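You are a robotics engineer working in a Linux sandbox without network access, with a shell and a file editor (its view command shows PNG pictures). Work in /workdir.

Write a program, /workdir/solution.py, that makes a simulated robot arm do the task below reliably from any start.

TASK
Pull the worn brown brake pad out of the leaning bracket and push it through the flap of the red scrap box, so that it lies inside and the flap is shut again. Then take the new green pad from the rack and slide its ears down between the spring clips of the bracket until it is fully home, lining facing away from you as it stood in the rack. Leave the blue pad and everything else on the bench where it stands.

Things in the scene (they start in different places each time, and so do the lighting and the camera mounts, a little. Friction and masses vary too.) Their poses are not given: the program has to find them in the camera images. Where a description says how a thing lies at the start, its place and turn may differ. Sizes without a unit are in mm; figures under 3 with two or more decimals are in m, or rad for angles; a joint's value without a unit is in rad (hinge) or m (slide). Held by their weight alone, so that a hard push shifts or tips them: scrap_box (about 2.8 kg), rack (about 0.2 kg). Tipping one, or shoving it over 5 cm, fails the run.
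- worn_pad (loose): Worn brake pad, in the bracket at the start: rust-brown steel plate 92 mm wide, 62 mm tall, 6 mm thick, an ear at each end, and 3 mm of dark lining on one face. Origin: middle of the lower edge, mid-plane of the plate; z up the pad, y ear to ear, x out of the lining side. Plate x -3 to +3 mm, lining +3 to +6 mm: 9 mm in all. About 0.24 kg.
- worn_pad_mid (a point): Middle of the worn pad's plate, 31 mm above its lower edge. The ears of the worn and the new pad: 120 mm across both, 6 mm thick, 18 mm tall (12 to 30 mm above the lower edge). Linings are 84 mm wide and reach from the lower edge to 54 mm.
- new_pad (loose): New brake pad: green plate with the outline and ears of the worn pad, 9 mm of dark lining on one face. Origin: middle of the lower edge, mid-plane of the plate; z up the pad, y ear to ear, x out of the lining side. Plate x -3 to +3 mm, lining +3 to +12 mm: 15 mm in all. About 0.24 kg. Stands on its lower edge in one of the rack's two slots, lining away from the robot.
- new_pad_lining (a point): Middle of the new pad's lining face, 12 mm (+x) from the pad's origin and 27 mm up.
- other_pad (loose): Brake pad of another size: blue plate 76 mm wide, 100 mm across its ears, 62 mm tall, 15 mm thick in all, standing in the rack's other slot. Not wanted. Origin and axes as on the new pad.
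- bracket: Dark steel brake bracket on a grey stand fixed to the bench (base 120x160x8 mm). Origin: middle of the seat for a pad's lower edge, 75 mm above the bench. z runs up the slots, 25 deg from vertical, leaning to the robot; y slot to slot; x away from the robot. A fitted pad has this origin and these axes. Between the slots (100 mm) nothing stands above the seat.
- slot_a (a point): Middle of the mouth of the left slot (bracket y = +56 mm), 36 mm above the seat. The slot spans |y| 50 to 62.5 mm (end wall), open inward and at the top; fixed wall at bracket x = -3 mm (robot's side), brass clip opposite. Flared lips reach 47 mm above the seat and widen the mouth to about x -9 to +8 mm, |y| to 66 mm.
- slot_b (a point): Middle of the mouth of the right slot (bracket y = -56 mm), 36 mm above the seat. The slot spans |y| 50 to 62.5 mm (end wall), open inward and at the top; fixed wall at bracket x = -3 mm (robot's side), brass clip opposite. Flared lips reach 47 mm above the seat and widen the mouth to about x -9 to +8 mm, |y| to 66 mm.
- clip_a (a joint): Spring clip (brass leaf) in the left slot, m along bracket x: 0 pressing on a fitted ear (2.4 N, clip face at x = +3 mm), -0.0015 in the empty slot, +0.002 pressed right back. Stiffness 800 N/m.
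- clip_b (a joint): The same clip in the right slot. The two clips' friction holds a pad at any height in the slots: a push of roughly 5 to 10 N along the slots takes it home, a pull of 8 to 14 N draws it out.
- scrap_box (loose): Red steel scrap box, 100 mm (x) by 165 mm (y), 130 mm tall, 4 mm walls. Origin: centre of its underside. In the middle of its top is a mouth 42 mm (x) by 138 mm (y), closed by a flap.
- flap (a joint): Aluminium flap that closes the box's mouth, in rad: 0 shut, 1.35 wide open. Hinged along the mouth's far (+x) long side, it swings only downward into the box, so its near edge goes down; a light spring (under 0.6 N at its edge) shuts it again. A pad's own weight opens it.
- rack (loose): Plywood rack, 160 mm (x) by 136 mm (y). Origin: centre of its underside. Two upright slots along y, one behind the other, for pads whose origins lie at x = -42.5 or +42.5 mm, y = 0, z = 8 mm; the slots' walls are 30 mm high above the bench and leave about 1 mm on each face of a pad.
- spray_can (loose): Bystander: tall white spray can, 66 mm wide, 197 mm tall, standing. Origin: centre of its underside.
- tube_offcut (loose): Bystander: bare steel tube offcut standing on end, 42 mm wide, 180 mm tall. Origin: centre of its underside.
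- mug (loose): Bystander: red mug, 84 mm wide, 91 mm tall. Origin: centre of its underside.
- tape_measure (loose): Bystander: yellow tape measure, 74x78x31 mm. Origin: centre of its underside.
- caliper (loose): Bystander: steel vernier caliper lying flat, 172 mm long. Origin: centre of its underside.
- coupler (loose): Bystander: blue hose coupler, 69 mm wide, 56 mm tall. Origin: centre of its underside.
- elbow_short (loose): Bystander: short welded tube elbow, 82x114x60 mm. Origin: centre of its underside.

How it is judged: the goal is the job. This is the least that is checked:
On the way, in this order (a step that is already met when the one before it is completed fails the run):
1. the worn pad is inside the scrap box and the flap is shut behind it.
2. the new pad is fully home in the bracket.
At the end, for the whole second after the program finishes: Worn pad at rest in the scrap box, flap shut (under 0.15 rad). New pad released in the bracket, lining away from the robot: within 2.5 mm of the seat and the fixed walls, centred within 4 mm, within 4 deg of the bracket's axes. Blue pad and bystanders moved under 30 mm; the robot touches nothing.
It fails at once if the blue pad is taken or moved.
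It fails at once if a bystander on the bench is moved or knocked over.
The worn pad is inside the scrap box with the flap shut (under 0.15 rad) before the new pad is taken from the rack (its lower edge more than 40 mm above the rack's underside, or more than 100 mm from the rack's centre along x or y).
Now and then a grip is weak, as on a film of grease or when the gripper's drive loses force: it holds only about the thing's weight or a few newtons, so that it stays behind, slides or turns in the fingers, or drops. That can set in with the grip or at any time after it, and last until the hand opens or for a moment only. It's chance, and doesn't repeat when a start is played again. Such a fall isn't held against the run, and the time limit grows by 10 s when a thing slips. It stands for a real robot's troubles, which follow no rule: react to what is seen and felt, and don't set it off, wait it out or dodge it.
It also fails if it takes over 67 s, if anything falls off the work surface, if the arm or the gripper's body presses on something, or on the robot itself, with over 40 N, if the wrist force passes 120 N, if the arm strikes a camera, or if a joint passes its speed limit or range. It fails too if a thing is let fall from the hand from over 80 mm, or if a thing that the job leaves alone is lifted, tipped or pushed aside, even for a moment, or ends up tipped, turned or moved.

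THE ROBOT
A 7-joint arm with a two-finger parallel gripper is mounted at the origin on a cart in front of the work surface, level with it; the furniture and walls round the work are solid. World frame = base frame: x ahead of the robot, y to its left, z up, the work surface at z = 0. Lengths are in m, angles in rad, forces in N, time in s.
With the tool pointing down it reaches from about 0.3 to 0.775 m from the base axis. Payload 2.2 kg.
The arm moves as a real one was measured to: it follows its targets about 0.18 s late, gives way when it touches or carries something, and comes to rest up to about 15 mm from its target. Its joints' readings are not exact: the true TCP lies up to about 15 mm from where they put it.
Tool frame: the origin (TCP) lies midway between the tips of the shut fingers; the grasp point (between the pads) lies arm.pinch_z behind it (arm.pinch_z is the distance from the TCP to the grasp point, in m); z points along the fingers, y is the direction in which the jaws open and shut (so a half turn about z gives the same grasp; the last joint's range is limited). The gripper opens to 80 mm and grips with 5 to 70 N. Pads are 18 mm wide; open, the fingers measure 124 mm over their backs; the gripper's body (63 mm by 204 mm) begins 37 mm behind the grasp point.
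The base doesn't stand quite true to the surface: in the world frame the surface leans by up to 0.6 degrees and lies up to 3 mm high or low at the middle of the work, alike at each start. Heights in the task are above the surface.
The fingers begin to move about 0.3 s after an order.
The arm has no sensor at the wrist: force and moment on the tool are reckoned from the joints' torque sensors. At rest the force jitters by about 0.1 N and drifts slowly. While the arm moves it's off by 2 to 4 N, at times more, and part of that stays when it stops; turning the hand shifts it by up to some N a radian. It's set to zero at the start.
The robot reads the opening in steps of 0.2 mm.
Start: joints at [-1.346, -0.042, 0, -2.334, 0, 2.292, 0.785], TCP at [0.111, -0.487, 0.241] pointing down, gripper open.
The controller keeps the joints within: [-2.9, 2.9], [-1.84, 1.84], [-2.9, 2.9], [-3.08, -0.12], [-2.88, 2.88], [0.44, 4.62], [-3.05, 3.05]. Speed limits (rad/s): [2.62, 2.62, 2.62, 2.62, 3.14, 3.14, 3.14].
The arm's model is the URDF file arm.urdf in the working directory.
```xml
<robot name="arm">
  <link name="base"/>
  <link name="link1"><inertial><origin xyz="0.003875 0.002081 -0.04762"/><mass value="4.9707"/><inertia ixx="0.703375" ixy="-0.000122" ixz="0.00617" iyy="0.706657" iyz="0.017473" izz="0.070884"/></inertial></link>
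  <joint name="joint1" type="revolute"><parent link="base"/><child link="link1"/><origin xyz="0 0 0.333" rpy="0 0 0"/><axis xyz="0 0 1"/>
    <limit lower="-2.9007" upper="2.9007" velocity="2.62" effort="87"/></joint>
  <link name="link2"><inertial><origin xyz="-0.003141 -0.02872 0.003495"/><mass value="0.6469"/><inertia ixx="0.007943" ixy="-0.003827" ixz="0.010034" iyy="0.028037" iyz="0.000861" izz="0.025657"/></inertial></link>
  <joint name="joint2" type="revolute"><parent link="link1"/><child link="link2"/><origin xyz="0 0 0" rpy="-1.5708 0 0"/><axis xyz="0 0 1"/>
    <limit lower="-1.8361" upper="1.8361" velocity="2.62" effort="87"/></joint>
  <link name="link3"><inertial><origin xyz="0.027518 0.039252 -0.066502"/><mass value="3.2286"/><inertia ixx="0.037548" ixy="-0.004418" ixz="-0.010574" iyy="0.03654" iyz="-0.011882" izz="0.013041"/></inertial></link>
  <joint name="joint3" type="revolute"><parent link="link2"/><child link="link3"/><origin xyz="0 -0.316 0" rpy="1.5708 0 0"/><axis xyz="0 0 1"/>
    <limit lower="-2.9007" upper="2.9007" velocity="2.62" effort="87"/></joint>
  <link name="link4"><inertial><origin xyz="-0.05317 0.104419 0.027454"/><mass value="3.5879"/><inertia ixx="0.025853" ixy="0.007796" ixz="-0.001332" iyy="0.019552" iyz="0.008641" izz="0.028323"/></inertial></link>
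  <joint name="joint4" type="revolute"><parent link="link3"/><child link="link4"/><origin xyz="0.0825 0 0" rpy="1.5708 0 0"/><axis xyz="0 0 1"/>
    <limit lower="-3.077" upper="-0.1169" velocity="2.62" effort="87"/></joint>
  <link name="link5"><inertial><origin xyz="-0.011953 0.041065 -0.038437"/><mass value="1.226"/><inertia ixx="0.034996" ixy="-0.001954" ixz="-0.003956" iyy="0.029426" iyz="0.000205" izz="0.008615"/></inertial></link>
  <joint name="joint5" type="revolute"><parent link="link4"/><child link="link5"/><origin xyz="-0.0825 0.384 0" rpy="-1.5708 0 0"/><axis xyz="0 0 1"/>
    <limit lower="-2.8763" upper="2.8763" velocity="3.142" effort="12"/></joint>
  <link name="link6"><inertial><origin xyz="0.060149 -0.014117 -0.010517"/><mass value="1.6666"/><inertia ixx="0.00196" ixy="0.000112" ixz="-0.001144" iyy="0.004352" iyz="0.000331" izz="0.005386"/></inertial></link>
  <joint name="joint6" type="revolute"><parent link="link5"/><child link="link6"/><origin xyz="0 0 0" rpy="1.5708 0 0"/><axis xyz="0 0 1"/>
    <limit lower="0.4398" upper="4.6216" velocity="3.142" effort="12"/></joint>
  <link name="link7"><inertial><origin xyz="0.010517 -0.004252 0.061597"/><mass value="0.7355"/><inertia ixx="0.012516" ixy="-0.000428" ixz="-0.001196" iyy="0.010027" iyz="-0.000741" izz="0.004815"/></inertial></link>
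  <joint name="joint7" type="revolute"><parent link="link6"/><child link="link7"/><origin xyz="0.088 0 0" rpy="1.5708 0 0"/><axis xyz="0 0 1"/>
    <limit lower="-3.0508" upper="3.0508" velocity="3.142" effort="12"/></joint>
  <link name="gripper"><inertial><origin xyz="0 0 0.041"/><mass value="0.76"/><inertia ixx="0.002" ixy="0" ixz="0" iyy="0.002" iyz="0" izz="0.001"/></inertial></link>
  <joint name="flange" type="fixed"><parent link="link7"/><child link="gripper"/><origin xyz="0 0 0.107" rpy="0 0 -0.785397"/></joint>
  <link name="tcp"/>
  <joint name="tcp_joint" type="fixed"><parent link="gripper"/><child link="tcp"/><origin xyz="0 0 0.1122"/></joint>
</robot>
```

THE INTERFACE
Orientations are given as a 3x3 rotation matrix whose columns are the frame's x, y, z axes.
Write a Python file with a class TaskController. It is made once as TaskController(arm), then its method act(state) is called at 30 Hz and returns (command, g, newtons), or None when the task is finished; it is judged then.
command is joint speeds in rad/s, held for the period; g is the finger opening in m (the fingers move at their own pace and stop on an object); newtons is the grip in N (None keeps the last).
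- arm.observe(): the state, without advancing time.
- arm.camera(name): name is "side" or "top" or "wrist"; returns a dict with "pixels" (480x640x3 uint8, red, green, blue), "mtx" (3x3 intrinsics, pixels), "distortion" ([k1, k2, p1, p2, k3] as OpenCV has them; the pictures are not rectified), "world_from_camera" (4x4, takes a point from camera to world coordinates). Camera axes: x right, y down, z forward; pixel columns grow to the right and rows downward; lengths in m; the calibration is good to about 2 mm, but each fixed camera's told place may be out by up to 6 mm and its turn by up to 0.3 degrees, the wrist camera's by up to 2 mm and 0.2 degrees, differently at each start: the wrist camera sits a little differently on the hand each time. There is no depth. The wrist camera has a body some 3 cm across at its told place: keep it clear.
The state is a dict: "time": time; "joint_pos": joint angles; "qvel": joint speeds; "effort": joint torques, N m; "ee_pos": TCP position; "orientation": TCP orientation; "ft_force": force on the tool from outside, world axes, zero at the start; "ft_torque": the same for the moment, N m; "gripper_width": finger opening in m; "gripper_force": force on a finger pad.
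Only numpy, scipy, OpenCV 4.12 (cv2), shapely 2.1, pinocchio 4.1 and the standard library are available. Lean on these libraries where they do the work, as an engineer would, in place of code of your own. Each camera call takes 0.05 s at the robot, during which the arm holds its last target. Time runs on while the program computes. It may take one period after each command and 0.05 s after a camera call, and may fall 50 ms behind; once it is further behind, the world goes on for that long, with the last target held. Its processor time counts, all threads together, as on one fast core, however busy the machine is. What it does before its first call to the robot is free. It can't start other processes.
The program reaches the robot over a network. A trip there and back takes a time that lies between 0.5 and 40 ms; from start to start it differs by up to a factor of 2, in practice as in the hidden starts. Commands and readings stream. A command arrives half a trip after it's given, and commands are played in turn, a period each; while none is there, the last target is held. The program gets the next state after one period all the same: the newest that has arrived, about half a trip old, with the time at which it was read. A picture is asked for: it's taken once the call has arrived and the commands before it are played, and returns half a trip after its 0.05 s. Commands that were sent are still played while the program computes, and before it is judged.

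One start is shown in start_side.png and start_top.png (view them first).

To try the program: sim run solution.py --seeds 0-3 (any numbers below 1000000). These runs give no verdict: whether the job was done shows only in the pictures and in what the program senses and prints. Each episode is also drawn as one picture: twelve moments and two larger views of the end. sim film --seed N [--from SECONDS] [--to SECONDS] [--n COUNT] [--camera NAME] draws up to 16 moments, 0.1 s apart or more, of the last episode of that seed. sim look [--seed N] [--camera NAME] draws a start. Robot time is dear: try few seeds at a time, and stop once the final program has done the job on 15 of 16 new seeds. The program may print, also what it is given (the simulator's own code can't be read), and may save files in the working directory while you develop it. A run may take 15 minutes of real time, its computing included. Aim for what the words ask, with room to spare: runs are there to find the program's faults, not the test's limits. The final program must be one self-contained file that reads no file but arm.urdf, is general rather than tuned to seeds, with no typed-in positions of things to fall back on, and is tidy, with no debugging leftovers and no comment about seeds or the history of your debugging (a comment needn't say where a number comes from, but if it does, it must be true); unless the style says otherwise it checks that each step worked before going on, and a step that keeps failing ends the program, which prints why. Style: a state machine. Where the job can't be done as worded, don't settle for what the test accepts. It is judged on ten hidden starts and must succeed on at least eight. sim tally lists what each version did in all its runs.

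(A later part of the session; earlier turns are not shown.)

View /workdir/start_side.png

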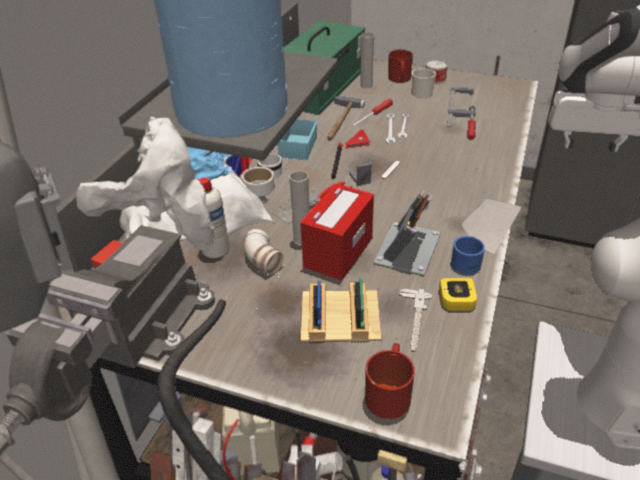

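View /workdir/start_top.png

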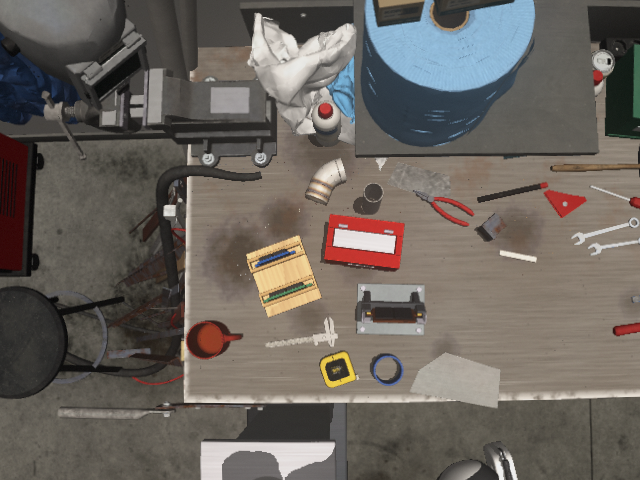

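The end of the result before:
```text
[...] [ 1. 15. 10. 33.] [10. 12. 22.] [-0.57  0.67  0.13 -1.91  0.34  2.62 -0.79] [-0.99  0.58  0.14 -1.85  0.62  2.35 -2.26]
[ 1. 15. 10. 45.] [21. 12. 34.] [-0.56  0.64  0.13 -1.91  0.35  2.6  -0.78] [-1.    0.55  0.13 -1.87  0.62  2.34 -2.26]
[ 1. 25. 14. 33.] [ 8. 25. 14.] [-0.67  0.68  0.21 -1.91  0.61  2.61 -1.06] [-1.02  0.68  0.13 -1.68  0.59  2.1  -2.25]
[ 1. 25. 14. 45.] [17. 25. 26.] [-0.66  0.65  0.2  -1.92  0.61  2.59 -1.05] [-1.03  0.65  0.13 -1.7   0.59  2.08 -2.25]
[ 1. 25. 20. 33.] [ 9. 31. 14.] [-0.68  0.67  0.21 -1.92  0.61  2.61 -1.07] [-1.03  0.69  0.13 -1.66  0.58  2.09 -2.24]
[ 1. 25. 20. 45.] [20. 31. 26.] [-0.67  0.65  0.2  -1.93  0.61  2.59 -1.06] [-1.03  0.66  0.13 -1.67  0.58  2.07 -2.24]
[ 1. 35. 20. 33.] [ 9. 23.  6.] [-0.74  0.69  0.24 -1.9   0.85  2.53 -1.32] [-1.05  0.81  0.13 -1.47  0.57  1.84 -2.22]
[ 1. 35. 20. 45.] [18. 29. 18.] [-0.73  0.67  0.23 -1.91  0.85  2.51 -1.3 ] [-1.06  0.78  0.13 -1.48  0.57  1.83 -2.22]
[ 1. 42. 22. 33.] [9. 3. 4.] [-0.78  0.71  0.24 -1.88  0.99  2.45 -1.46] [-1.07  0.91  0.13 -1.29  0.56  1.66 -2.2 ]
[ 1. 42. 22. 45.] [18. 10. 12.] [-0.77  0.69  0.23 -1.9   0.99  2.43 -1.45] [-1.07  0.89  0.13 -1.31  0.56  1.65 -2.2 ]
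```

```bash
cd /workdir; sim film --seed 20 --from 13 --to 17 --n 4 --camera top; python3 - <<'E'
from solution import *
import pickle
ims=[]
for s in (0,1,2):
    d=pickle.load(open(f'd/start_{s}.pkl','rb'));v=View(d['side']);k=Kinematics();F=k.fk(np.array([-1.346,-0.043,0,-2.3375,0,2.292,0.785]))
    im=cv2.resize(v.rgb[40:220,500:640,::-1],None,fx=4,fy=4,interpolation=2)
    for p in v.project(apply(F,np.array(list(itertools.product((-.0315,.0315),(-.102,.102),(-.046,-.112)))))): cv2.circle(im,tuple(((p-(500,40))*4).astype(int).tolist()),3,(0,0,255),-1)
    ims.append(im)
cv2.imwrite('m.png',np.hstack(ims))
E
```

View /workdir/m.png

```text
picture: /workdir/pics/part_0_20.png
```

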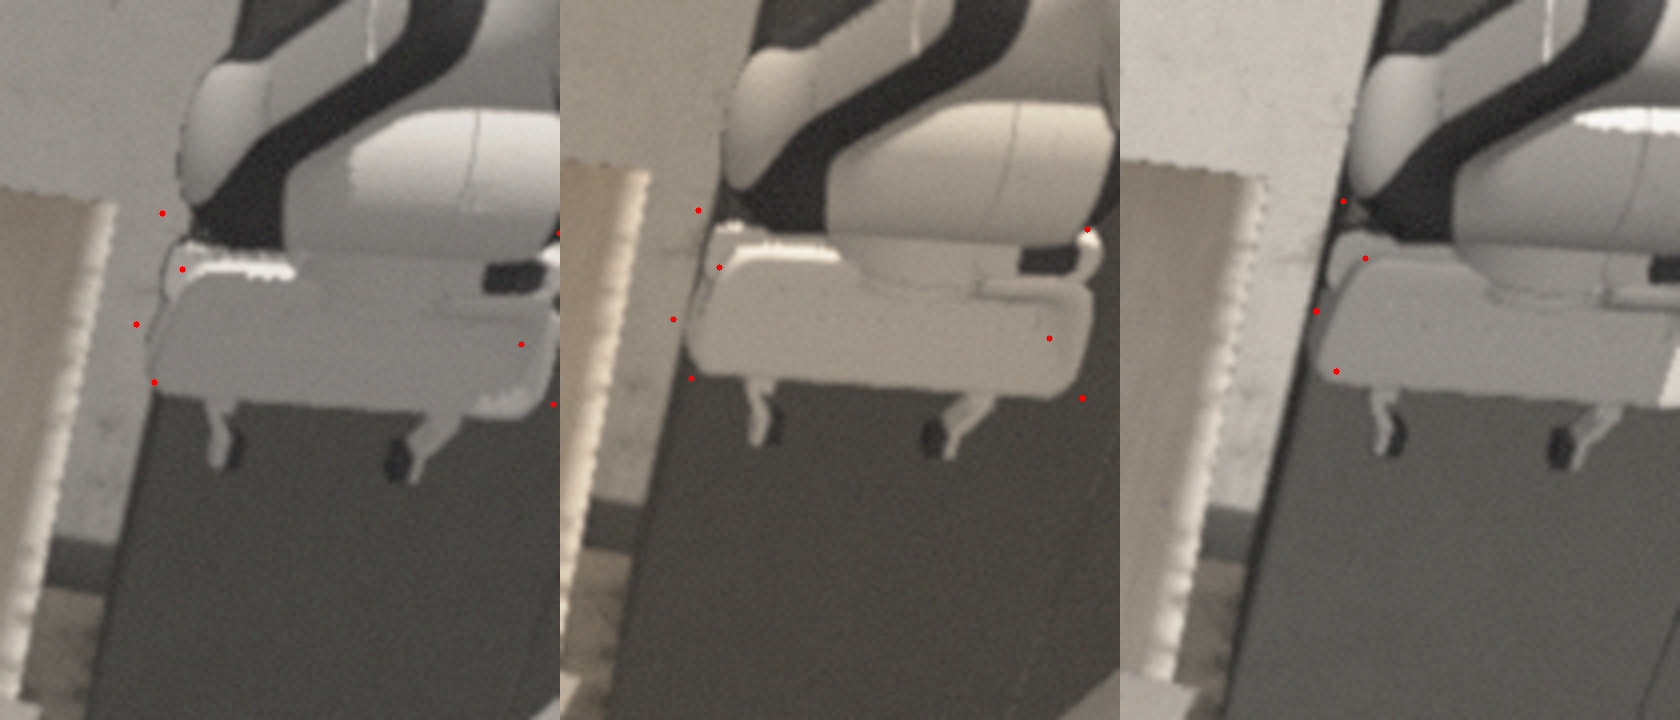

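View /workdir/pics/part_0_20.png

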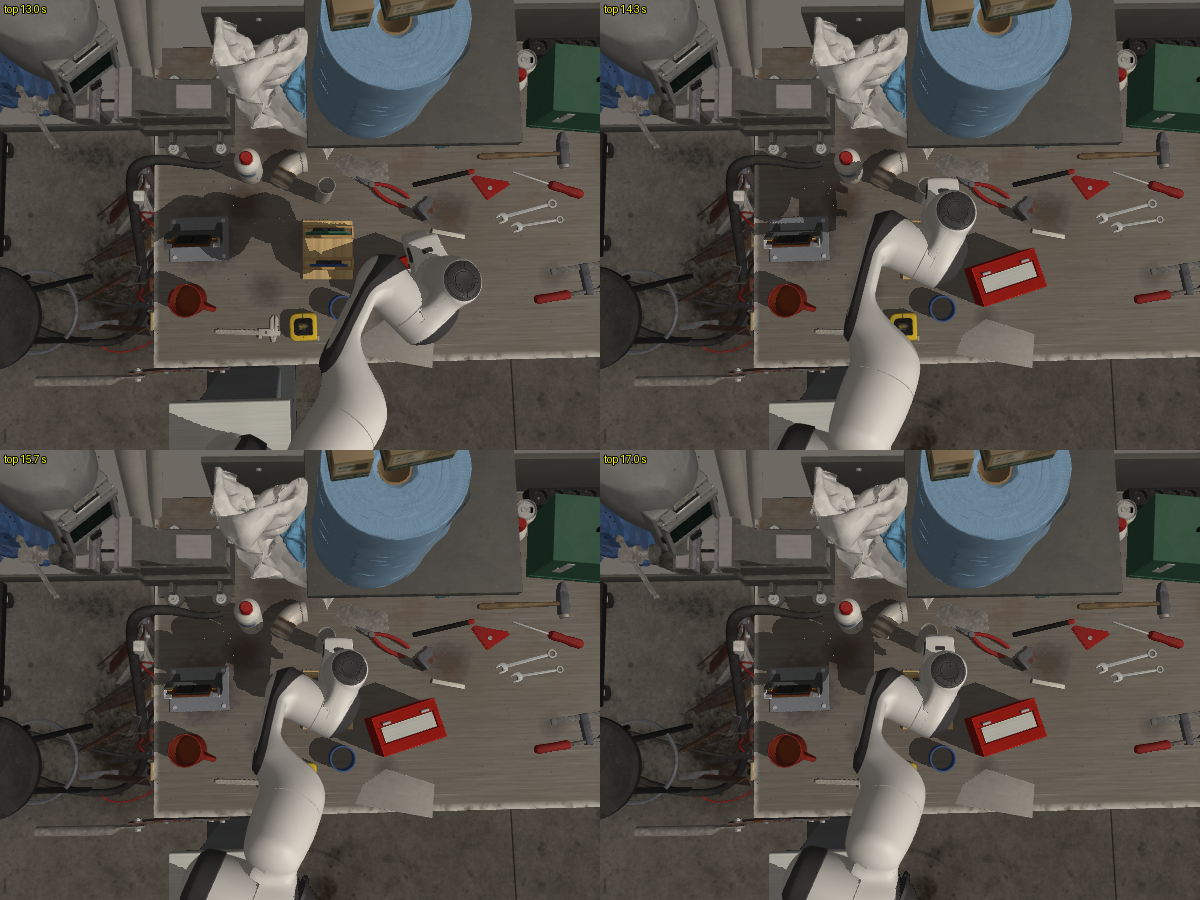

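```bash
cd /workdir; python3 - <<'E'
import re
s=open('solution.py').read()
def sub(a,b,new):
    global s
    i=s.index(a);j=s.index(b,i);s=s[:i]+new+s[j:]
def rep(a,b):
    global s
    assert s.count(a)==1,(a,s.count(a));s=s.replace(a,b)
rep('''    POSTURE_WEIGHT = np.diag([0, 0, 3., 0, 1., 0, 0])       # the spare freedom keeps joints 3 and 5 near zero

''','')
sub('    def ik(self','class Servo','''    def ik(self, T, q, rest, rounds=2, pull=.15):
        """Step from q towards the pose T. The spare freedom draws the joints towards the posture rest."""
        for _ in range(rounds):
            J = self.jacobian(q) * 500
            dq = solve(J.T @ J + np.eye(7), J.T @ self.error(T, q) * 500 + pull * (rest - q))
            q = np.clip(q + dq / max(1, abs(dq).max() / .25), self.lo, self.hi)
        return q

    def posture(self, T):
        """Joint angles for a pose, well away from singularities and limits, or None if it is out of reach."""
        bearing, heading = np.arctan2(T[1, 3], T[0, 3]), np.arctan2(T[1, 0], T[0, 0])
        last = np.pi / 4 + (bearing - heading + np.pi) % (2 * np.pi) - np.pi
        found = []
        for elbow, wrist in ((0, 0), (.5, 0), (-.5, 0), (0, 1), (0, -1), (.5, 1), (-.5, -1)):
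            rest = np.array([bearing - elbow, .4, elbow, -2.1, wrist, 2.6, last - .8 * wrist])
            q = self.ik(T, rest, rest, 14, .5)
            if abs(self.error(T, q)).max() < 1e-3 and min((q - self.lo).min(), (self.hi - q).min()) > .12:
                least = np.linalg.svd(self.jacobian(q) * np.c_[[1, 1, 1, .3, .3, .3]], compute_uv=False)[-1]
                found.append((least - .01 * (q[2] ** 2 + .5 * q[4] ** 2), q))
        return max(found, key=lambda f: f[0])[1] if found else None


''')
sub('# The hand as spheres','def clearance','''def hand_spheres():
    """The hand as spheres (x, y, z, radius) in the tool frame: its tapering body, the camera, the wrist."""
    body = surface_points(block(-31.5, 31.5, -102, 102, -112, -46), .012)
    body[:, 0] *= 1 - .2 * ramp(abs(body[:, 1]), .03, .102)
    return np.vstack([np.insert(body, 3, 0, axis=1), [(.071, .024, -.092, .022), (.05, .024, -.11, .025)],
                      [(0, 0, -z, .055) for z in (.14, .18, .22, .26)]])


HAND = hand_spheres()


''')
sub('def grasp_options','def box_drop','''def grasp_options(sides, heights):
    """Grasps with their costs, the plainest first."""
    leans = ((0, 0), (0, 12), (12, 12), (20, 16), (20, 28), (28, 18), (28, 30), (36, 20), (36, 30))      # degrees, mm
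    options = {(.1 * (roll + along) + 300 * abs(height - heights[0]) + (side != sides[0]) + (sign < 0),
                Grasp(side, sign * np.radians(roll), sign * along * 1e-3, height))
               for side in sides for sign in (1, -1) for roll, along in leans for height in heights}
    return sorted(options)


''')
s=s.replace('self.kin.ik(pose(R, p), self.servo.q)','self.kin.ik(pose(R, p), self.servo.q, self.rest)')
rep('''            yield self.tick(self.kin.ik(pose(p=planned * axis) @ start, self.servo.q), force * axis, learn=False)''',
'''            q = self.kin.ik(pose(p=planned * axis) @ start, self.servo.q, self.rest)
            yield self.tick(q, force * axis, learn=False)''')
sub('    def swing','    def stroke','''    def travel(self, T, site):
        """Go to T over the top of everything on the bench, taking the posture that suits the hand pose site."""
        def raised(F):
            return shift(z=max(TRAVEL_HEIGHT - F[2, 3], 0)) @ F

        if self.goal[2, 3] < TRAVEL_HEIGHT - .005:
            yield from self.move(raised(self.goal))
        self.rest = self.kin.posture(site)
        if self.rest is None:
            raise Failure("a pose is out of the arm's reach")
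        start, end = self.servo.q, self.kin.ik(raised(T), self.rest, self.rest, 30)
        way = norm(raised(T)[:3, 3] - self.goal[:3, 3])
        span = max(.6, 2.2 * way ** .5, (abs(end - start) * 1.9 / (.8 * Servo.MAX_SPEED)).max())
        for t in np.arange(DT, span + DT, DT):
            yield self.tick(start + ease(t / span) * (end - start))
        if T[2, 3] < TRAVEL_HEIGHT - .002:
            yield from self.move(T)

''')
rep("self.kin.solve(T @ G) is not None","self.kin.posture(T @ G) is not None")
rep("self.move(T) if near else self.travel(T)","self.move(T) if near else self.travel(T, where @ shift(z=.04) @ grasp.on(pad))")
rep("self.travel(hand_at(pitch, .1))","self.travel(hand_at(pitch, .1), hand_at(pitch, .04))")
rep("self.travel(hand_at(start + .04))","self.travel(hand_at(start + .04), hand_at(.04))")
rep("""        self.servo = Servo(self.kin, np.array(self.state["joint_pos"]))
""","""        self.rest = np.array(self.state["joint_pos"])
        self.servo = Servo(self.kin, self.rest)
""")
rep('''        R, views = grasp.on(pad)[:3, :3], []
''','''        R, views = grasp._replace(roll=max(grasp.roll, 0.)).on(pad)[:3, :3], []
''')
open('solution.py','w').write(s)
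E
cat > t8.py <<'E'
import solution as S
from solution import *
import pickle,time,sys
np.set_printoptions(precision=2,suppress=True,linewidth=200)
L=pickle.load(open('d/lay.pkl','rb'))
MOUNT=np.array([[0.0014,-0.9426,-0.334,0.0713],[1,0.0015,0,0.0236],[0.0005,-0.334,0.9426,-0.0921],[0,0,0,1]])
S.fit=lambda shape,views,guess,*a,**k:(guess,1.)
S.flap_is_shut=lambda *a:True
def dry(lay,verbose=False):
    S.find_box,S.find_bracket,S.find_new_pad,S.find_bystanders=[(lambda v,x=x:x) for x in lay]
    class A:
        def camera(s,n): return dict(pixels=None,mtx=np.eye(3),distortion=[0],world_from_camera=c.hand@MOUNT)
    c=TaskController(A());msgs=[];c.say=msgs.append
    q=np.array([-1.346,-0.042,0,-2.334,0,2.292,0.785]);t=0;w=.08;rec=[];hist=deque([q]*3,maxlen=3)
    ik=c.kin.ik;errs=[]
    def ik2(T,q,rest,*a):
        r=ik(T,q,rest,*a)
        if not a: errs.append(abs(c.kin.error(T,r)[:3]).max())
        return r
    c.kin.ik=ik2
    while t<100:
        q=hist[0];F=c.kin.fk(q)
        r=c.act(dict(time=t,joint_pos=q,qvel=np.zeros(7),orientation=F[:3,:3],ee_pos=F[:3,3],gripper_width=w,gripper_force=60))
        if r is None:break
        hist.append(c.servo.q);t+=DT
        w=max(c.opening,.009 if 'lift_new' not in msgs else .015)
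        rec.append((abs(c.servo.speed/Servo.MAX_SPEED).max(),clearance(F,c.cylinders,c.solids()),min((q-c.kin.lo).min(),(c.kin.hi-q).min()),t,np.argmax(abs(c.servo.speed/Servo.MAX_SPEED))+1,
          np.linalg.svd(c.kin.jacobian(q)*np.c_[[1,1,1,.3,.3,.3]],compute_uv=False)[-1]))
    if not rec or len(rec)<5: return msgs[-1]
    rec=np.array(rec);i=rec[:,0].argmax();j=rec[:,1].argmin()
    return f'T={t:.1f} v={rec[i,0]:.2f}@{rec[i,3]:.1f}j{rec[i,4]:.0f} clr={rec[j,1]*1e3:.0f}@{rec[j,3]:.1f} lim={rec[:,2].min():.2f} sv={rec[:,5].min():.3f} ikerr={max(errs)*1e3:.1f} {np.array(c.new_grasp)*[1,57.3,1e3,1e3]} {np.array(c.worn_grasp)*[1,57.3,1e3,1e3]} {msgs[-1][:40]}'
if __name__=='__main__':
    from multiprocessing import Pool
    for i,r in enumerate(Pool(4).map(dry,L)):print(i,r)
E
OMP_NUM_THREADS=1 python3 t8.py
```

```text
0 T=33.1 v=0.84@3.7j1 clr=12@30.5 lim=0.00 sv=0.072 ikerr=0.0 [-1.  0. 12. 33.] [-1.  0.  0. 45.] done: the worn pad is in the box and the
1 T=32.6 v=0.90@31.2j1 clr=12@29.9 lim=0.17 sv=0.082 ikerr=0.0 [ 1.  0.  0. 33.] [ 1.  0.  0. 45.] done: the worn pad is in the box and the
2 T=33.7 v=1.25@6.5j1 clr=12@31.0 lim=0.40 sv=0.054 ikerr=0.0 [ 1.  0.  0. 33.] [ 1.  0.  0. 45.] done: the worn pad is in the box and the
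3 T=30.3 v=0.86@28.3j5 clr=12@27.7 lim=0.00 sv=0.024 ikerr=67.0 [ 1.  0.  0. 33.] [ 1.  0.  0. 45.] done: the worn pad is in the box and the
4 T=30.0 v=0.79@1.6j1 clr=12@27.4 lim=0.11 sv=0.038 ikerr=0.0 [-1.  0.  0. 33.] [-1.  0.  0. 45.] done: the worn pad is in the box and the
5 T=32.5 v=1.59@31.1j1 clr=12@29.8 lim=0.00 sv=0.041 ikerr=0.0 [ 1.  0.  0. 33.] [ 1.  0.  0. 45.] done: the worn pad is in the box and the
6 T=33.2 v=0.90@31.8j1 clr=12@30.5 lim=0.09 sv=0.088 ikerr=0.0 [ 1.  0.  0. 33.] [ 1.  0.  0. 45.] done: the worn pad is in the box and the
7 T=32.2 v=1.51@30.8j1 clr=12@29.5 lim=0.33 sv=0.049 ikerr=0.0 [ 1.  0.  0. 33.] [ 1.  0.  0. 45.] done: the worn pad is in the box and the
8 T=35.0 v=2.75@7.5j3 clr=-2@32.4 lim=0.20 sv=0.026 ikerr=0.1 [-1. 20. 16. 33.] [-1.  0.  0. 45.] done: the worn pad is in the box and the
9 T=33.6 v=0.79@10.5j1 clr=12@30.9 lim=0.18 sv=0.104 ikerr=0.0 [ 1.  0.  0. 33.] [ 1.  0.  0. 45.] done: the worn pad is in the box and the
10 T=34.4 v=1.50@32.9j1 clr=12@31.7 lim=0.00 sv=0.059 ikerr=1.3 [ 1.  0.  0. 33.] [ 1.  0.  0. 45.] done: the worn pad is in the box and the
11 T=38.3 v=1.47@36.8j1 clr=4@35.3 lim=0.13 sv=0.040 ikerr=0.1 [ 1.  0.  0. 33.] [ 1.  0.  0. 45.] done: the worn pad is in the box and the
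12 T=30.1 v=0.79@1.8j7 clr=12@27.4 lim=0.03 sv=0.031 ikerr=0.0 [ 1.  0.  0. 33.] [ 1.  0.  0. 45.] done: the worn pad is in the box and the
13 T=31.6 v=1.03@4.1j1 clr=12@28.9 lim=0.33 sv=0.065 ikerr=0.0 [ 1.  0.  0. 33.] [ 1.  0.  0. 45.] done: the worn pad is in the box and the
14 T=30.7 v=0.79@1.8j7 clr=12@28.0 lim=0.00 sv=0.032 ikerr=0.0 [ 1.  0.  0. 33.] [ 1.  0.  0. 45.] done: the worn pad is in the box and the
15 T=30.1 v=0.87@28.7j3 clr=12@27.4 lim=0.40 sv=0.032 ikerr=0.0 [ 1.  0.  0. 33.] [ 1.  0.  0. 45.] done: the worn pad is in the box and the
16 T=33.7 v=1.07@32.3j1 clr=12@31.0 lim=0.05 sv=0.085 ikerr=0.0 [ 1.  0.  0. 33.] [ 1.  0.  0. 45.] done: the worn pad is in the box and the
17 T=29.8 v=1.27@24.8j5 clr=12@27.2 lim=0.00 sv=0.014 ikerr=37.7 [ 1.  0.  0. 33.] [ 1.  0.  0. 45.] done: the worn pad is in the box and the
18 T=37.2 v=1.41@35.7j1 clr=3@2.9 lim=0.26 sv=0.059 ikerr=0.0 [ 1.  0.  0. 33.] [ 1.  0.  0. 45.] done: the worn pad is in the box and the
19 T=30.4 v=5.40@28.8j1 clr=12@27.7 lim=0.00 sv=0.015 ikerr=8.1 [ 1.  0.  0. 33.] [ 1.  0.  0. 45.] done: the worn pad is in the box and the
20 T=32.1 v=2.72@5.6j1 clr=1@29.2 lim=0.13 sv=0.027 ikerr=0.1 [ 1. 20. 28. 33.] [ 1.  0.  0. 45.] done: the worn pad is in the box and the
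21 T=33.1 v=0.99@31.7j1 clr=12@30.4 lim=0.11 sv=0.073 ikerr=0.0 [ 1.  0.  0. 33.] [ 1.  0.  0. 45.] done: the worn pad is in the box and the
22 T=32.4 v=0.79@2.1j7 clr=4@29.7 lim=0.47 sv=0.096 ikerr=0.0 [ 1. 12. 12. 33.] [ 1.  0.  0. 45.] done: the worn pad is in the box and the
23 T=29.7 v=4.30@28.3j1 clr=12@27.0 lim=0.10 sv=0.021 ikerr=0.2 [ 1.  0.  0. 33.] [ 1.  0.  0. 45.] done: the worn pad is in the box and the
```

```bash
cd /workdir; cat > t9.py <<'E'
from solution import *
import pickle
np.set_printoptions(precision=2,suppress=True,linewidth=200)
from t8 import L,MOUNT
c=TaskController(None);c.camera_mount=MOUNT;k=c.kin
sv=lambda q:np.linalg.svd(k.jacobian(q)*np.c_[[1,1,1,.3,.3,.3]],compute_uv=False)[-1]
for s in(3,12,17,19,23,8,5):
  B=L[s][1];G=Grasp(1,0,0,.033).on(NEW);R=G[:3,:3]
  for aside in(-.06,.07):
    Ts=[B@G,B@shift(z=.04)@G,B@shift(z=.08)@G,c.viewpoint(B,R,.18,.012),c.viewpoint(B,R,.21,aside)]
    T=Ts[1];bearing,heading=np.arctan2(T[1,3],T[0,3]),np.arctan2(T[1,0],T[0,0]);last=np.pi/4+(bearing-heading+np.pi)%(2*np.pi)-np.pi
    out=[]
    for e in(-1.3,-.9,-.5,0,.5,.9,1.3):
      for w in(-1.4,-.7,0,.7,1.4):
        rest=np.array([bearing-e,.4,e,-2.1,w,2.6,last-.8*w]);q=rest=k.ik(T,rest,rest,20,.5);qs=[]
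        for P in Ts: q=k.ik(P,q,rest,15,.5);qs.append(q)
        if max(abs(k.error(P,q)).max() for P,q in zip(Ts,qs))<1e-3: out.append((min(map(sv,qs)),e,w,qs))
    out.sort(key=lambda o:-o[0]);print(s,aside,B[:2,3])
    for o in out[:3]:print('   ',round(o[0],3),o[1:3],o[3][0],o[3][-1],np.array([sv(q) for q in o[3]])*100)
E
OMP_NUM_THREADS=1 python3 t9.py
```

```text
3 -0.06 [ 0.47 -0.08]
3 0.07 [ 0.47 -0.08]
    0.053 (-1.3, 1.4) [ 1.22  0.54 -1.23 -2.56  1.78  2.67 -2.37] [ 1.81  0.7  -1.95 -2.67  1.32  2.42 -1.96] [ 7.9   5.34  8.1   8.81 11.3 ]
    0.047 (1.3, -1.4) [-1.65  0.65  1.19 -2.55 -1.75  2.82  0.2 ] [-2.19  0.8   1.84 -2.68 -1.22  2.53 -0.24] [ 6.22  4.67  6.91  7.44 10.42]
    0.039 (-1.3, -1.4) [ 1.53 -0.61 -1.99 -2.54 -1.74  2.87  0.21] [ 0.93 -0.77 -1.29 -2.68 -1.2   2.56 -0.25] [ 5.7   3.86  6.65  7.21 10.27]
12 -0.06 [ 0.45 -0.28]
    0.074 (-1.3, 1.4) [ 0.64  0.57 -1.11 -2.42  1.67  2.61 -2.4 ] [ 1.36  0.73 -1.93 -2.83  1.53  2.35 -2.37] [ 8.72  7.35  8.07  9.23 10.18]
    0.065 (1.3, -1.4) [-1.92  0.74  1.12 -2.42 -1.57  2.8  -0.1 ] [-2.78  0.85  1.71 -2.84 -1.36  2.64 -0.46] [6.55 6.46 7.96 8.41 7.98]
    0.054 (0.9, -1.4) [-1.83  0.64  1.03 -2.42 -1.5   2.9  -0.11] [-2.8   0.78  1.73 -2.84 -1.31  2.7  -0.48] [5.4  5.43 7.45 8.   7.56]
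12 0.07 [ 0.45 -0.28]
    0.074 (-1.3, 1.4) [ 0.64  0.57 -1.11 -2.42  1.67  2.61 -2.4 ] [ 1.2   0.62 -1.79 -2.51  1.3   2.39 -2.08] [ 8.72  7.35  8.07  9.23 12.02]
    0.065 (1.3, -1.4) [-1.92  0.74  1.12 -2.42 -1.57  2.8  -0.1 ] [-2.37  0.79  1.69 -2.53 -1.16  2.54 -0.42] [ 6.55  6.46  7.96  8.41 11.01]
    0.054 (0.9, -1.4) [-1.83  0.64  1.03 -2.42 -1.5   2.9  -0.11] [-2.39  0.72  1.7  -2.53 -1.09  2.6  -0.46] [ 5.4   5.43  7.45  8.   10.78]
17 -0.06 [0.5  0.02]
    0.057 (1.3, -1.4) [-1.27  0.58  1.14 -2.48 -1.74  2.72  0.64] [-2.15  0.81  1.95 -2.94 -1.57  2.48  0.43] [7.45 5.75 7.48 8.18 8.36]
    0.053 (-1.3, 1.4) [ 1.4   0.64 -1.14 -2.47  1.72  2.79 -1.89] [ 2.34  0.83 -1.86 -2.95  1.51  2.6  -1.56] [6.61 5.29 6.99 7.51 7.34]
    0.04 (1.3, -0.7) [-1.15  0.46  1.01 -2.47 -1.71  2.83  0.67] [-2.16  0.78  1.97 -2.94 -1.56  2.5   0.43] [6.15 4.02 6.88 7.79 8.15]
17 0.07 [0.5  0.02]
    0.057 (1.3, -1.4) [-1.27  0.58  1.14 -2.48 -1.74  2.72  0.64] [-1.85  0.69  1.84 -2.6  -1.3   2.47  0.25] [ 7.45  5.75  7.48  8.18 10.99]
    0.053 (-1.3, 1.4) [ 1.4   0.64 -1.14 -2.47  1.72  2.79 -1.89] [ 1.94  0.74 -1.79 -2.6   1.25  2.53 -1.5 ] [ 6.61  5.29  6.99  7.51 10.53]
    0.04 (1.3, -0.7) [-1.15  0.46  1.01 -2.47 -1.71  2.83  0.67] [-1.87  0.64  1.85 -2.6  -1.27  2.51  0.23] [ 6.15  4.02  6.88  7.79 10.71]
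19 -0.06 [ 0.49 -0.21]
    0.069 (-1.3, 1.4) [ 0.82  0.62 -1.1  -2.4   1.69  2.68 -2.18] [ 1.63  0.76 -1.88 -2.85  1.57  2.47 -2.08] [7.94 6.86 7.59 8.46 8.99]
    0.062 (1.3, -1.4) [-1.7   0.69  1.1  -2.4  -1.65  2.78  0.22] [-2.58  0.79  1.78 -2.85 -1.49  2.63 -0.04] [6.87 6.16 7.33 7.77 7.62]
    0.053 (-1.3, 0.7) [ 0.71  0.52 -0.98 -2.4   1.65  2.79 -2.2 ] [ 1.64  0.73 -1.89 -2.85  1.55  2.5  -2.07] [6.7  5.33 6.21 7.81 8.69]
19 0.07 [ 0.49 -0.21]
    0.069 (-1.3, 1.4) [ 0.82  0.62 -1.1  -2.4   1.69  2.68 -2.18] [ 1.35  0.65 -1.74 -2.51  1.29  2.47 -1.84] [ 7.94  6.86  7.59  8.46 11.23]
    0.062 (1.3, -1.4) [-1.7   0.69  1.1  -2.4  -1.65  2.78  0.22] [-2.2   0.72  1.7  -2.51 -1.23  2.54 -0.13] [ 6.87  6.16  7.33  7.77 10.72]
    0.053 (-1.3, 0.7) [ 0.71  0.52 -0.98 -2.4   1.65  2.79 -2.2 ] [ 1.37  0.6  -1.75 -2.51  1.25  2.52 -1.82] [ 6.7   5.33  6.21  7.81 10.86]
23 -0.06 [ 0.56 -0.02]
    0.081 (1.3, -1.4) [-1.18  0.66  1.06 -2.31 -1.64  2.63  0.61] [-1.91  0.71  1.8  -2.75 -1.55  2.45  0.58] [8.7  8.1  8.12 8.63 9.59]
    0.071 (-1.3, 1.4) [ 1.2   0.75 -1.07 -2.31  1.57  2.75 -1.64] [ 2.01  0.76 -1.68 -2.75  1.45  2.65 -1.44] [7.28 7.12 8.01 8.07 7.84]
    0.058 (1.3, -0.7) [-1.07  0.57  0.94 -2.31 -1.58  2.73  0.62] [-1.93  0.66  1.81 -2.75 -1.53  2.5   0.58] [7.49 6.68 5.82 7.26 9.16]
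23 0.07 [ 0.56 -0.02]
    0.081 (1.3, -1.4) [-1.18  0.66  1.06 -2.31 -1.64  2.63  0.61] [-1.65  0.62  1.63 -2.41 -1.27  2.46  0.31] [ 8.7   8.1   8.12  8.63 11.52]
    0.071 (-1.3, 1.4) [ 1.2   0.75 -1.07 -2.31  1.57  2.75 -1.64] [ 1.62  0.73 -1.6  -2.42  1.19  2.54 -1.35] [ 7.28  7.12  8.01  8.07 10.99]
    0.058 (1.3, -0.7) [-1.07  0.57  0.94 -2.31 -1.58  2.73  0.62] [-1.66  0.54  1.63 -2.42 -1.21  2.53  0.28] [ 7.49  6.68  5.82  7.26 10.64]
8 -0.06 [ 0.57 -0.04]
    0.085 (-1.3, 1.4) [ 1.03  0.68 -1.05 -2.27  1.62  2.6  -2.2 ] [ 1.72  0.68 -1.76 -2.7   1.54  2.44 -2.2 ] [9.07 8.62 8.53 8.76 9.86]
    0.075 (1.3, -1.4) [-1.3   0.78  1.06 -2.27 -1.53  2.75 -0.01] [-2.07  0.76  1.64 -2.71 -1.41  2.66 -0.2 ] [7.48 7.5  8.37 8.56 7.98]
    0.063 (-1.3, 0.7) [ 0.93  0.58 -0.92 -2.27  1.56  2.7  -2.2 ] [ 1.74  0.63 -1.78 -2.71  1.51  2.49 -2.2 ] [7.87 7.23 6.29 6.44 9.35]
8 0.07 [ 0.57 -0.04]
    0.085 (-1.3, 1.4) [ 1.03  0.68 -1.05 -2.27  1.62  2.6  -2.2 ] [ 1.47  0.6  -1.59 -2.37  1.26  2.45 -1.92] [ 9.07  8.62  8.53  8.76 11.67]
    0.075 (1.3, -1.4) [-1.3   0.78  1.06 -2.27 -1.53  2.75 -0.01] [-1.69  0.74  1.56 -2.38 -1.17  2.54 -0.28] [ 7.48  7.5   8.37  8.56 11.16]
    0.063 (-1.3, 0.7) [ 0.93  0.58 -0.92 -2.27  1.56  2.7  -2.2 ] [ 1.48  0.51 -1.57 -2.38  1.18  2.53 -1.88] [ 7.87  7.23  6.29  6.44 10.26]
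5 -0.06 [ 0.52 -0.29]
    0.094 (-1.3, 1.4) [ 0.54  0.69 -1.03 -2.22  1.59  2.52 -2.31] [ 1.13  0.63 -1.71 -2.62  1.49  2.38 -2.38] [10.07  9.81  9.56  9.37 10.56]
    0.079 (1.3, -1.4) [-1.73  0.85  1.08 -2.23 -1.43  2.73 -0.28] [-2.45  0.81  1.56 -2.64 -1.3   2.65 -0.49] [7.94 8.34 9.31 9.53 8.8 ]
    0.07 (0.9, -1.4) [-1.65  0.76  0.99 -2.24 -1.33  2.83 -0.31] [-2.45  0.72  1.56 -2.65 -1.23  2.73 -0.53] [6.98 7.52 8.7  9.02 8.27]
5 0.07 [ 0.52 -0.29]
    0.094 (-1.3, 1.4) [ 0.54  0.69 -1.03 -2.22  1.59  2.52 -2.31] [ 0.94  0.57 -1.53 -2.3   1.25  2.4  -2.06] [10.07  9.81  9.56  9.37 11.6 ]
    0.079 (1.3, -1.4) [-1.73  0.85  1.08 -2.23 -1.43  2.73 -0.28] [-2.07  0.8   1.52 -2.32 -1.11  2.52 -0.5 ] [ 7.94  8.34  9.31  9.53 11.65]
    0.07 (0.9, -1.4) [-1.65  0.76  0.99 -2.24 -1.33  2.83 -0.31] [-2.07  0.71  1.5  -2.33 -1.01  2.59 -0.55] [ 6.98  7.52  8.7   9.02 11.41]
```

```bash
cd /workdir; cat > ed.py <<'E'
s=open('solution.py').read()
def sub(a,b,new):
    global s
    i=s.index(a);j=s.index(b,i);s=s[:i]+new+s[j:]
def rep(a,b):
    global s
    assert s.count(a)==1,(a,s.count(a));s=s.replace(a,b)
def save(): open('solution.py','w').write(s)
E
python3 - <<'E'
exec(open('ed.py').read())
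sub('    def ik(self','class Servo','''    def ik(self, T, q, rest, rounds=3):
        """Step from q towards the pose T, staying near the posture rest.

        Close to a singularity this gives up a little of the turn rather than swing the joints about.
        """
        weight = np.array([3000.] * 3 + [25.] * 3)
        for _ in range(rounds):
            J = self.jacobian(q) * weight[:, None]
            dq = solve(J.T @ J + 3 * np.eye(7), J.T @ (weight * self.error(T, q)) + rest - q)
            q = np.clip(q + dq / max(1, abs(dq).max() / .25), self.lo, self.hi)
        return q

    def posture(self, T):
        """Joint angles for a pose, with the elbow up and away from the limits, or None if out of reach."""
        bearing, heading = np.arctan2(T[1, 3], T[0, 3]), np.arctan2(T[1, 0], T[0, 0])
        q = np.array([bearing, .4, 0, -2.1, 0, 2.5, np.pi / 4 + (bearing - heading + np.pi) % (2 * np.pi) - np.pi])
        for _ in range(4):
            q = self.ik(T, q, q, 6)
        error = self.error(T, q)
        within = min((q - self.lo).min(), (self.hi - q).min()) > .1
        return q if within and norm(error[:3]) < 5e-4 and norm(error[3:]) < .01 else None


''')
sub('    side: +1 or -1','def box_drop','''    side: +1 or -1, the end of the pad (sign of y) that the camera is on. roll: how far the hand leans
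    towards -y. along, height: y and z of the TCP on the pad.
    """

    def on(self, pad):
        """The tool's pose in the pad's frame."""
        upright = np.array([[0, self.side, 0], [self.side, 0, 0], [0, 0, -1.]])
        return pose(rot("x", self.roll) @ upright, (pad.middle, self.along, self.height))


def easy_roll(bracket):
    """The roll that keeps the leaning hand in the arm's own plane, where the wrist moves least."""
    x, y, _ = apply(bracket, (0, 0, .07))
    _, ny, nz = np.array([-y, x, 0]) @ bracket[:3, :3]
    return np.arctan(nz / ny)


def grasp_options(easy, sides, heights):
    """Grasps with their costs, the plainest first. The others lean and shift to get round an obstacle."""
    leans = [(np.degrees(easy), along) for along in (0, 12, -12)]      # degrees, mm
    leans += [(sign * roll, -sign * along) for sign in (1, -1) for roll, along in
              ((0, 0), (0, 12), (12, 12), (20, 16), (20, 28), (28, 18), (28, 30), (36, 20), (36, 30))]
    return sorted((.15 * abs(roll - np.degrees(easy)) + .1 * abs(along) + 300 * abs(height - heights[0]) + 4 * (side != sides[0]),
                   Grasp(side, np.radians(roll), along * 1e-3, height))
                  for side in sides for roll, along in leans for height in heights)


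''')
rep("grasp_options(sides, heights):\n            if","grasp_options(easy_roll(self.bracket), sides, heights):\n            if")
sub('    def sight(self','    def lifted_clear','''    def sight(self, pad, where, fixtures, aside, doubt):
        """Locate a standing pad from two viewpoints: one off to the given side, one in line with its plate."""
        R, views = self.viewing_turn, []
        for distance, offset in ((.21, aside), (.18, .005)):
            T = self.lifted_clear(self.viewpoint(where, R, distance, offset))
            near = norm(T[:3, 3] - self.goal[:3, 3]) < .14 and T[:3, 0] @ self.goal[:3, 0] > .8
            yield from self.move(T) if near else self.travel(T, where @ pose(R, (0, 0, .07)))
            yield from self.settle(.003)
            views.append(self.look())
            where, agreement = fit(pad, views[::-1], where, doubt, fixtures, search=60 if len(views) == 1 else 0)
        return where if agreement > .55 else None

''')
rep("self.new_grasp, SLOTS, doubt)","SLOTS, .075, doubt)")
rep("self.new_grasp, RACK_SLOT, (10,","RACK_SLOT, -.065, (10,")
rep("self.new_grasp, SLOTS, (3,","SLOTS, .075, (3,")
rep('''        self.worn_at = None
''','''        camera_low = side * self.new_grasp.roll < -.26       # it would then look at the pad end on
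        self.viewing_turn = (self.worn_grasp if camera_low else self.new_grasp).on(NEW)[:3, :3]
        self.worn_at = None
''')
rep('''        for t in np.arange(DT, end + DT, DT):
            R, p = start[:3, :3], start[:3, 3]
            for begin, span, offset, turn in legs:
                u = ease((t - begin) / span)
                R, p = pin.exp3(u * turn) @ R, p + u * offset
            yield self.tick(self.kin.ik(pose(R, p), self.servo.q, self.rest))
''','''        t = 0.
        while t < end:
            t += DT / max(1, 1.5 * abs(self.servo.speed / Servo.MAX_SPEED).max())
            R, p = start[:3, :3], start[:3, 3]
            for begin, span, offset, turn in legs:
                u = ease((t - begin) / span)
                R, p = pin.exp3(u * turn) @ R, p + u * offset
            yield self.tick(self.kin.ik(pose(R, p), self.servo.q, self.rest))
''')
rep('''        yield from self.stroke(-axis, start + .02, .035, 16)''','''        yield from self.stroke(-axis, start + .012, .035, 16)''')
save()
E
sed -i 's/^    return f.T=/    c.rec=rec\n    return f'"'"'qmax={np.abs(Q).max(0)[[2,4]]} T=/; s/^        hist.append(c.servo.q)/        Q.append(q);hist.append(c.servo.q)/; s/t=0;w=.08/Q=[];t=0;w=.08/; s/errs.append(abs(c.kin.error(T,r)\[:3\]).max())/errs.append([norm(c.kin.error(T,r)[:3])*1e3,norm(c.kin.error(T,r)[3:])*57])/; s/{max(errs)\*1e3:.1f}/{np.max(errs,0)}/' t8.py;  OMP_NUM_THREADS=1 python3 t8.py
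```

```text
0 qmax=[0.11 0.36] T=29.6 v=0.79@1.5j7 clr=11@27.1 lim=0.59 sv=0.040 ikerr=[0.   0.07] [  1.   -13.47   0.    33.  ] [  1.   -13.47   0.    45.  ] done: the worn pad is in the box and the
1 qmax=[0.2  0.61] T=29.3 v=0.79@1.5j7 clr=9@26.8 lim=0.48 sv=0.035 ikerr=[0.   0.09] [  1.   -16.41   0.    33.  ] [  1.   -16.41   0.    45.  ] done: the worn pad is in the box and the
2 qmax=[0.08 0.19] T=28.9 v=0.79@1.5j1 clr=15@26.4 lim=0.54 sv=0.038 ikerr=[0.   0.06] [ 1.    8.59  0.   33.  ] [ 1.    8.59  0.   45.  ] done: the worn pad is in the box and the
3 qmax=[2.13 0.39] T=29.3 v=1.76@4.5j3 clr=17@26.8 lim=0.01 sv=0.005 ikerr=[0.04 1.45] [ 1.   -5.93  0.   33.  ] [ 1.  0.  0. 45.] done: the worn pad is in the box and the
4 qmax=[0.04 0.08] T=29.0 v=0.79@1.5j1 clr=18@19.4 lim=0.52 sv=0.038 ikerr=[0.   0.05] [ 1.    4.01  0.   33.  ] [ 1.    4.01  0.   45.  ] done: the worn pad is in the box and the
5 qmax=[0.11 0.22] T=28.7 v=0.79@1.4j7 clr=14@26.1 lim=0.36 sv=0.019 ikerr=[0.   0.21] [ 1.   -9.96  0.   33.  ] [ 1.   -9.96  0.   45.  ] done: the worn pad is in the box and the
6 qmax=[0.33 0.62] T=29.4 v=0.79@1.5j7 clr=7@26.9 lim=0.46 sv=0.025 ikerr=[0.   0.16] [  1.   -19.64  12.    33.  ] [  1.   -19.64   0.    45.  ] done: the worn pad is in the box and the
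7 qmax=[0.09 0.17] T=29.2 v=0.79@1.4j7 clr=15@26.7 lim=0.47 sv=0.031 ikerr=[0.  0.1] [ 1.   -8.78  0.   33.  ] [ 1.   -8.78  0.   45.  ] done: the worn pad is in the box and the
8 qmax=[0.81 1.12] T=29.0 v=1.12@27.6j5 clr=7@26.3 lim=0.32 sv=0.018 ikerr=[0.01 2.22] [  1. -20.  16.  33.] [ 1.   -6.06  0.   45.  ] done: the worn pad is in the box and the
9 qmax=[0.36 0.66] T=29.5 v=2.11@28.7j3 clr=8@27.0 lim=0.37 sv=0.012 ikerr=[0.01 0.88] [  1.   -25.54   0.    39.  ] [  1.   -25.54   0.    45.  ] done: the worn pad is in the box and the
10 qmax=[0.12 0.31] T=29.0 v=0.79@1.5j7 clr=13@26.5 lim=0.35 sv=0.018 ikerr=[0.   0.25] [  1.   -10.89   0.    33.  ] [  1.   -10.89   0.    45.  ] done: the worn pad is in the box and the
11 qmax=[0.12 0.26] T=29.3 v=0.79@1.5j1 clr=7@26.8 lim=0.20 sv=0.002 ikerr=[0.   0.43] [ 1.   11.35  0.   39.  ] [ 1.   11.35  0.   45.  ] done: the worn pad is in the box and the
12 qmax=[0.15 0.28] T=28.9 v=0.79@1.4j7 clr=14@26.3 lim=0.15 sv=0.006 ikerr=[0.   0.36] [ 1.  -9.1  0.  33. ] [ 1.  -9.1  0.  45. ] done: the worn pad is in the box and the
13 qmax=[0.1  0.27] T=28.9 v=0.79@1.5j7 clr=13@26.4 lim=0.62 sv=0.045 ikerr=[0.   0.05] [  1.   -10.77   0.    33.  ] [  1.   -10.77   0.    45.  ] done: the worn pad is in the box and the
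14 qmax=[0.12 0.23] T=29.5 v=0.79@1.5j7 clr=14@27.0 lim=0.11 sv=0.000 ikerr=[0.   0.28] [  1.  -10.2   0.   33. ] [  1.  -10.2   0.   45. ] done: the worn pad is in the box and the
15 qmax=[0.05 0.08] T=29.0 v=0.79@22.7j7 clr=17@26.4 lim=0.54 sv=0.045 ikerr=[0.   0.05] [ 1.    5.15  0.   33.  ] [ 1.    5.15  0.   45.  ] done: the worn pad is in the box and the
16 qmax=[0.17 0.37] T=29.3 v=0.79@1.5j7 clr=9@26.8 lim=0.41 sv=0.019 ikerr=[0.   0.25] [  1.   -16.51   0.    33.  ] [  1.   -16.51   0.    45.  ] done: the worn pad is in the box and the
17 qmax=[0.07 0.09] T=29.0 v=0.79@1.4j1 clr=18@26.4 lim=0.09 sv=0.003 ikerr=[0.   0.14] [ 1.    3.05  0.   33.  ] [ 1.    3.05  0.   45.  ] done: the worn pad is in the box and the
18 qmax=[0.13 0.25] T=29.3 v=0.79@1.5j1 clr=13@26.8 lim=0.29 sv=0.010 ikerr=[0.   0.22] [ 1.   11.74  0.   33.  ] [ 1.   11.74  0.   45.  ] done: the worn pad is in the box and the
19 qmax=[0.06 0.1 ] T=29.3 v=0.79@1.4j7 clr=18@26.8 lim=0.18 sv=0.012 ikerr=[0.   0.26] [ 1.   -3.74  0.   33.  ] [ 1.   -3.74  0.   45.  ] done: the worn pad is in the box and the
20 qmax=[0.88 1.17] T=30.2 v=1.83@8.6j3 clr=7@27.6 lim=0.42 sv=0.023 ikerr=[0.01 1.41] [  1.  20. -28.  33.] [ 1.    2.34  0.   45.  ] done: the worn pad is in the box and the
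21 qmax=[0.3  0.54] T=29.4 v=0.79@1.5j7 clr=11@26.9 lim=0.23 sv=0.036 ikerr=[0.   0.08] [  1.   -13.57   0.    33.  ] [  1.   -13.57   0.    45.  ] done: the worn pad is in the box and the
22 qmax=[0.26 0.69] T=31.9 v=0.79@2.0j7 clr=12@29.4 lim=0.60 sv=0.027 ikerr=[0.  0.6] [  1.  12. -12.  33.] [  1.   -25.89   0.    45.  ] done: the worn pad is in the box and the
23 qmax=[0.07 0.13] T=28.8 v=0.79@1.4j1 clr=15@12.1 lim=0.27 sv=0.014 ikerr=[0.  0.2] [ 1.    5.17  0.   33.  ] [ 1.    5.17  0.   45.  ] done: the worn pad is in the box and the
```

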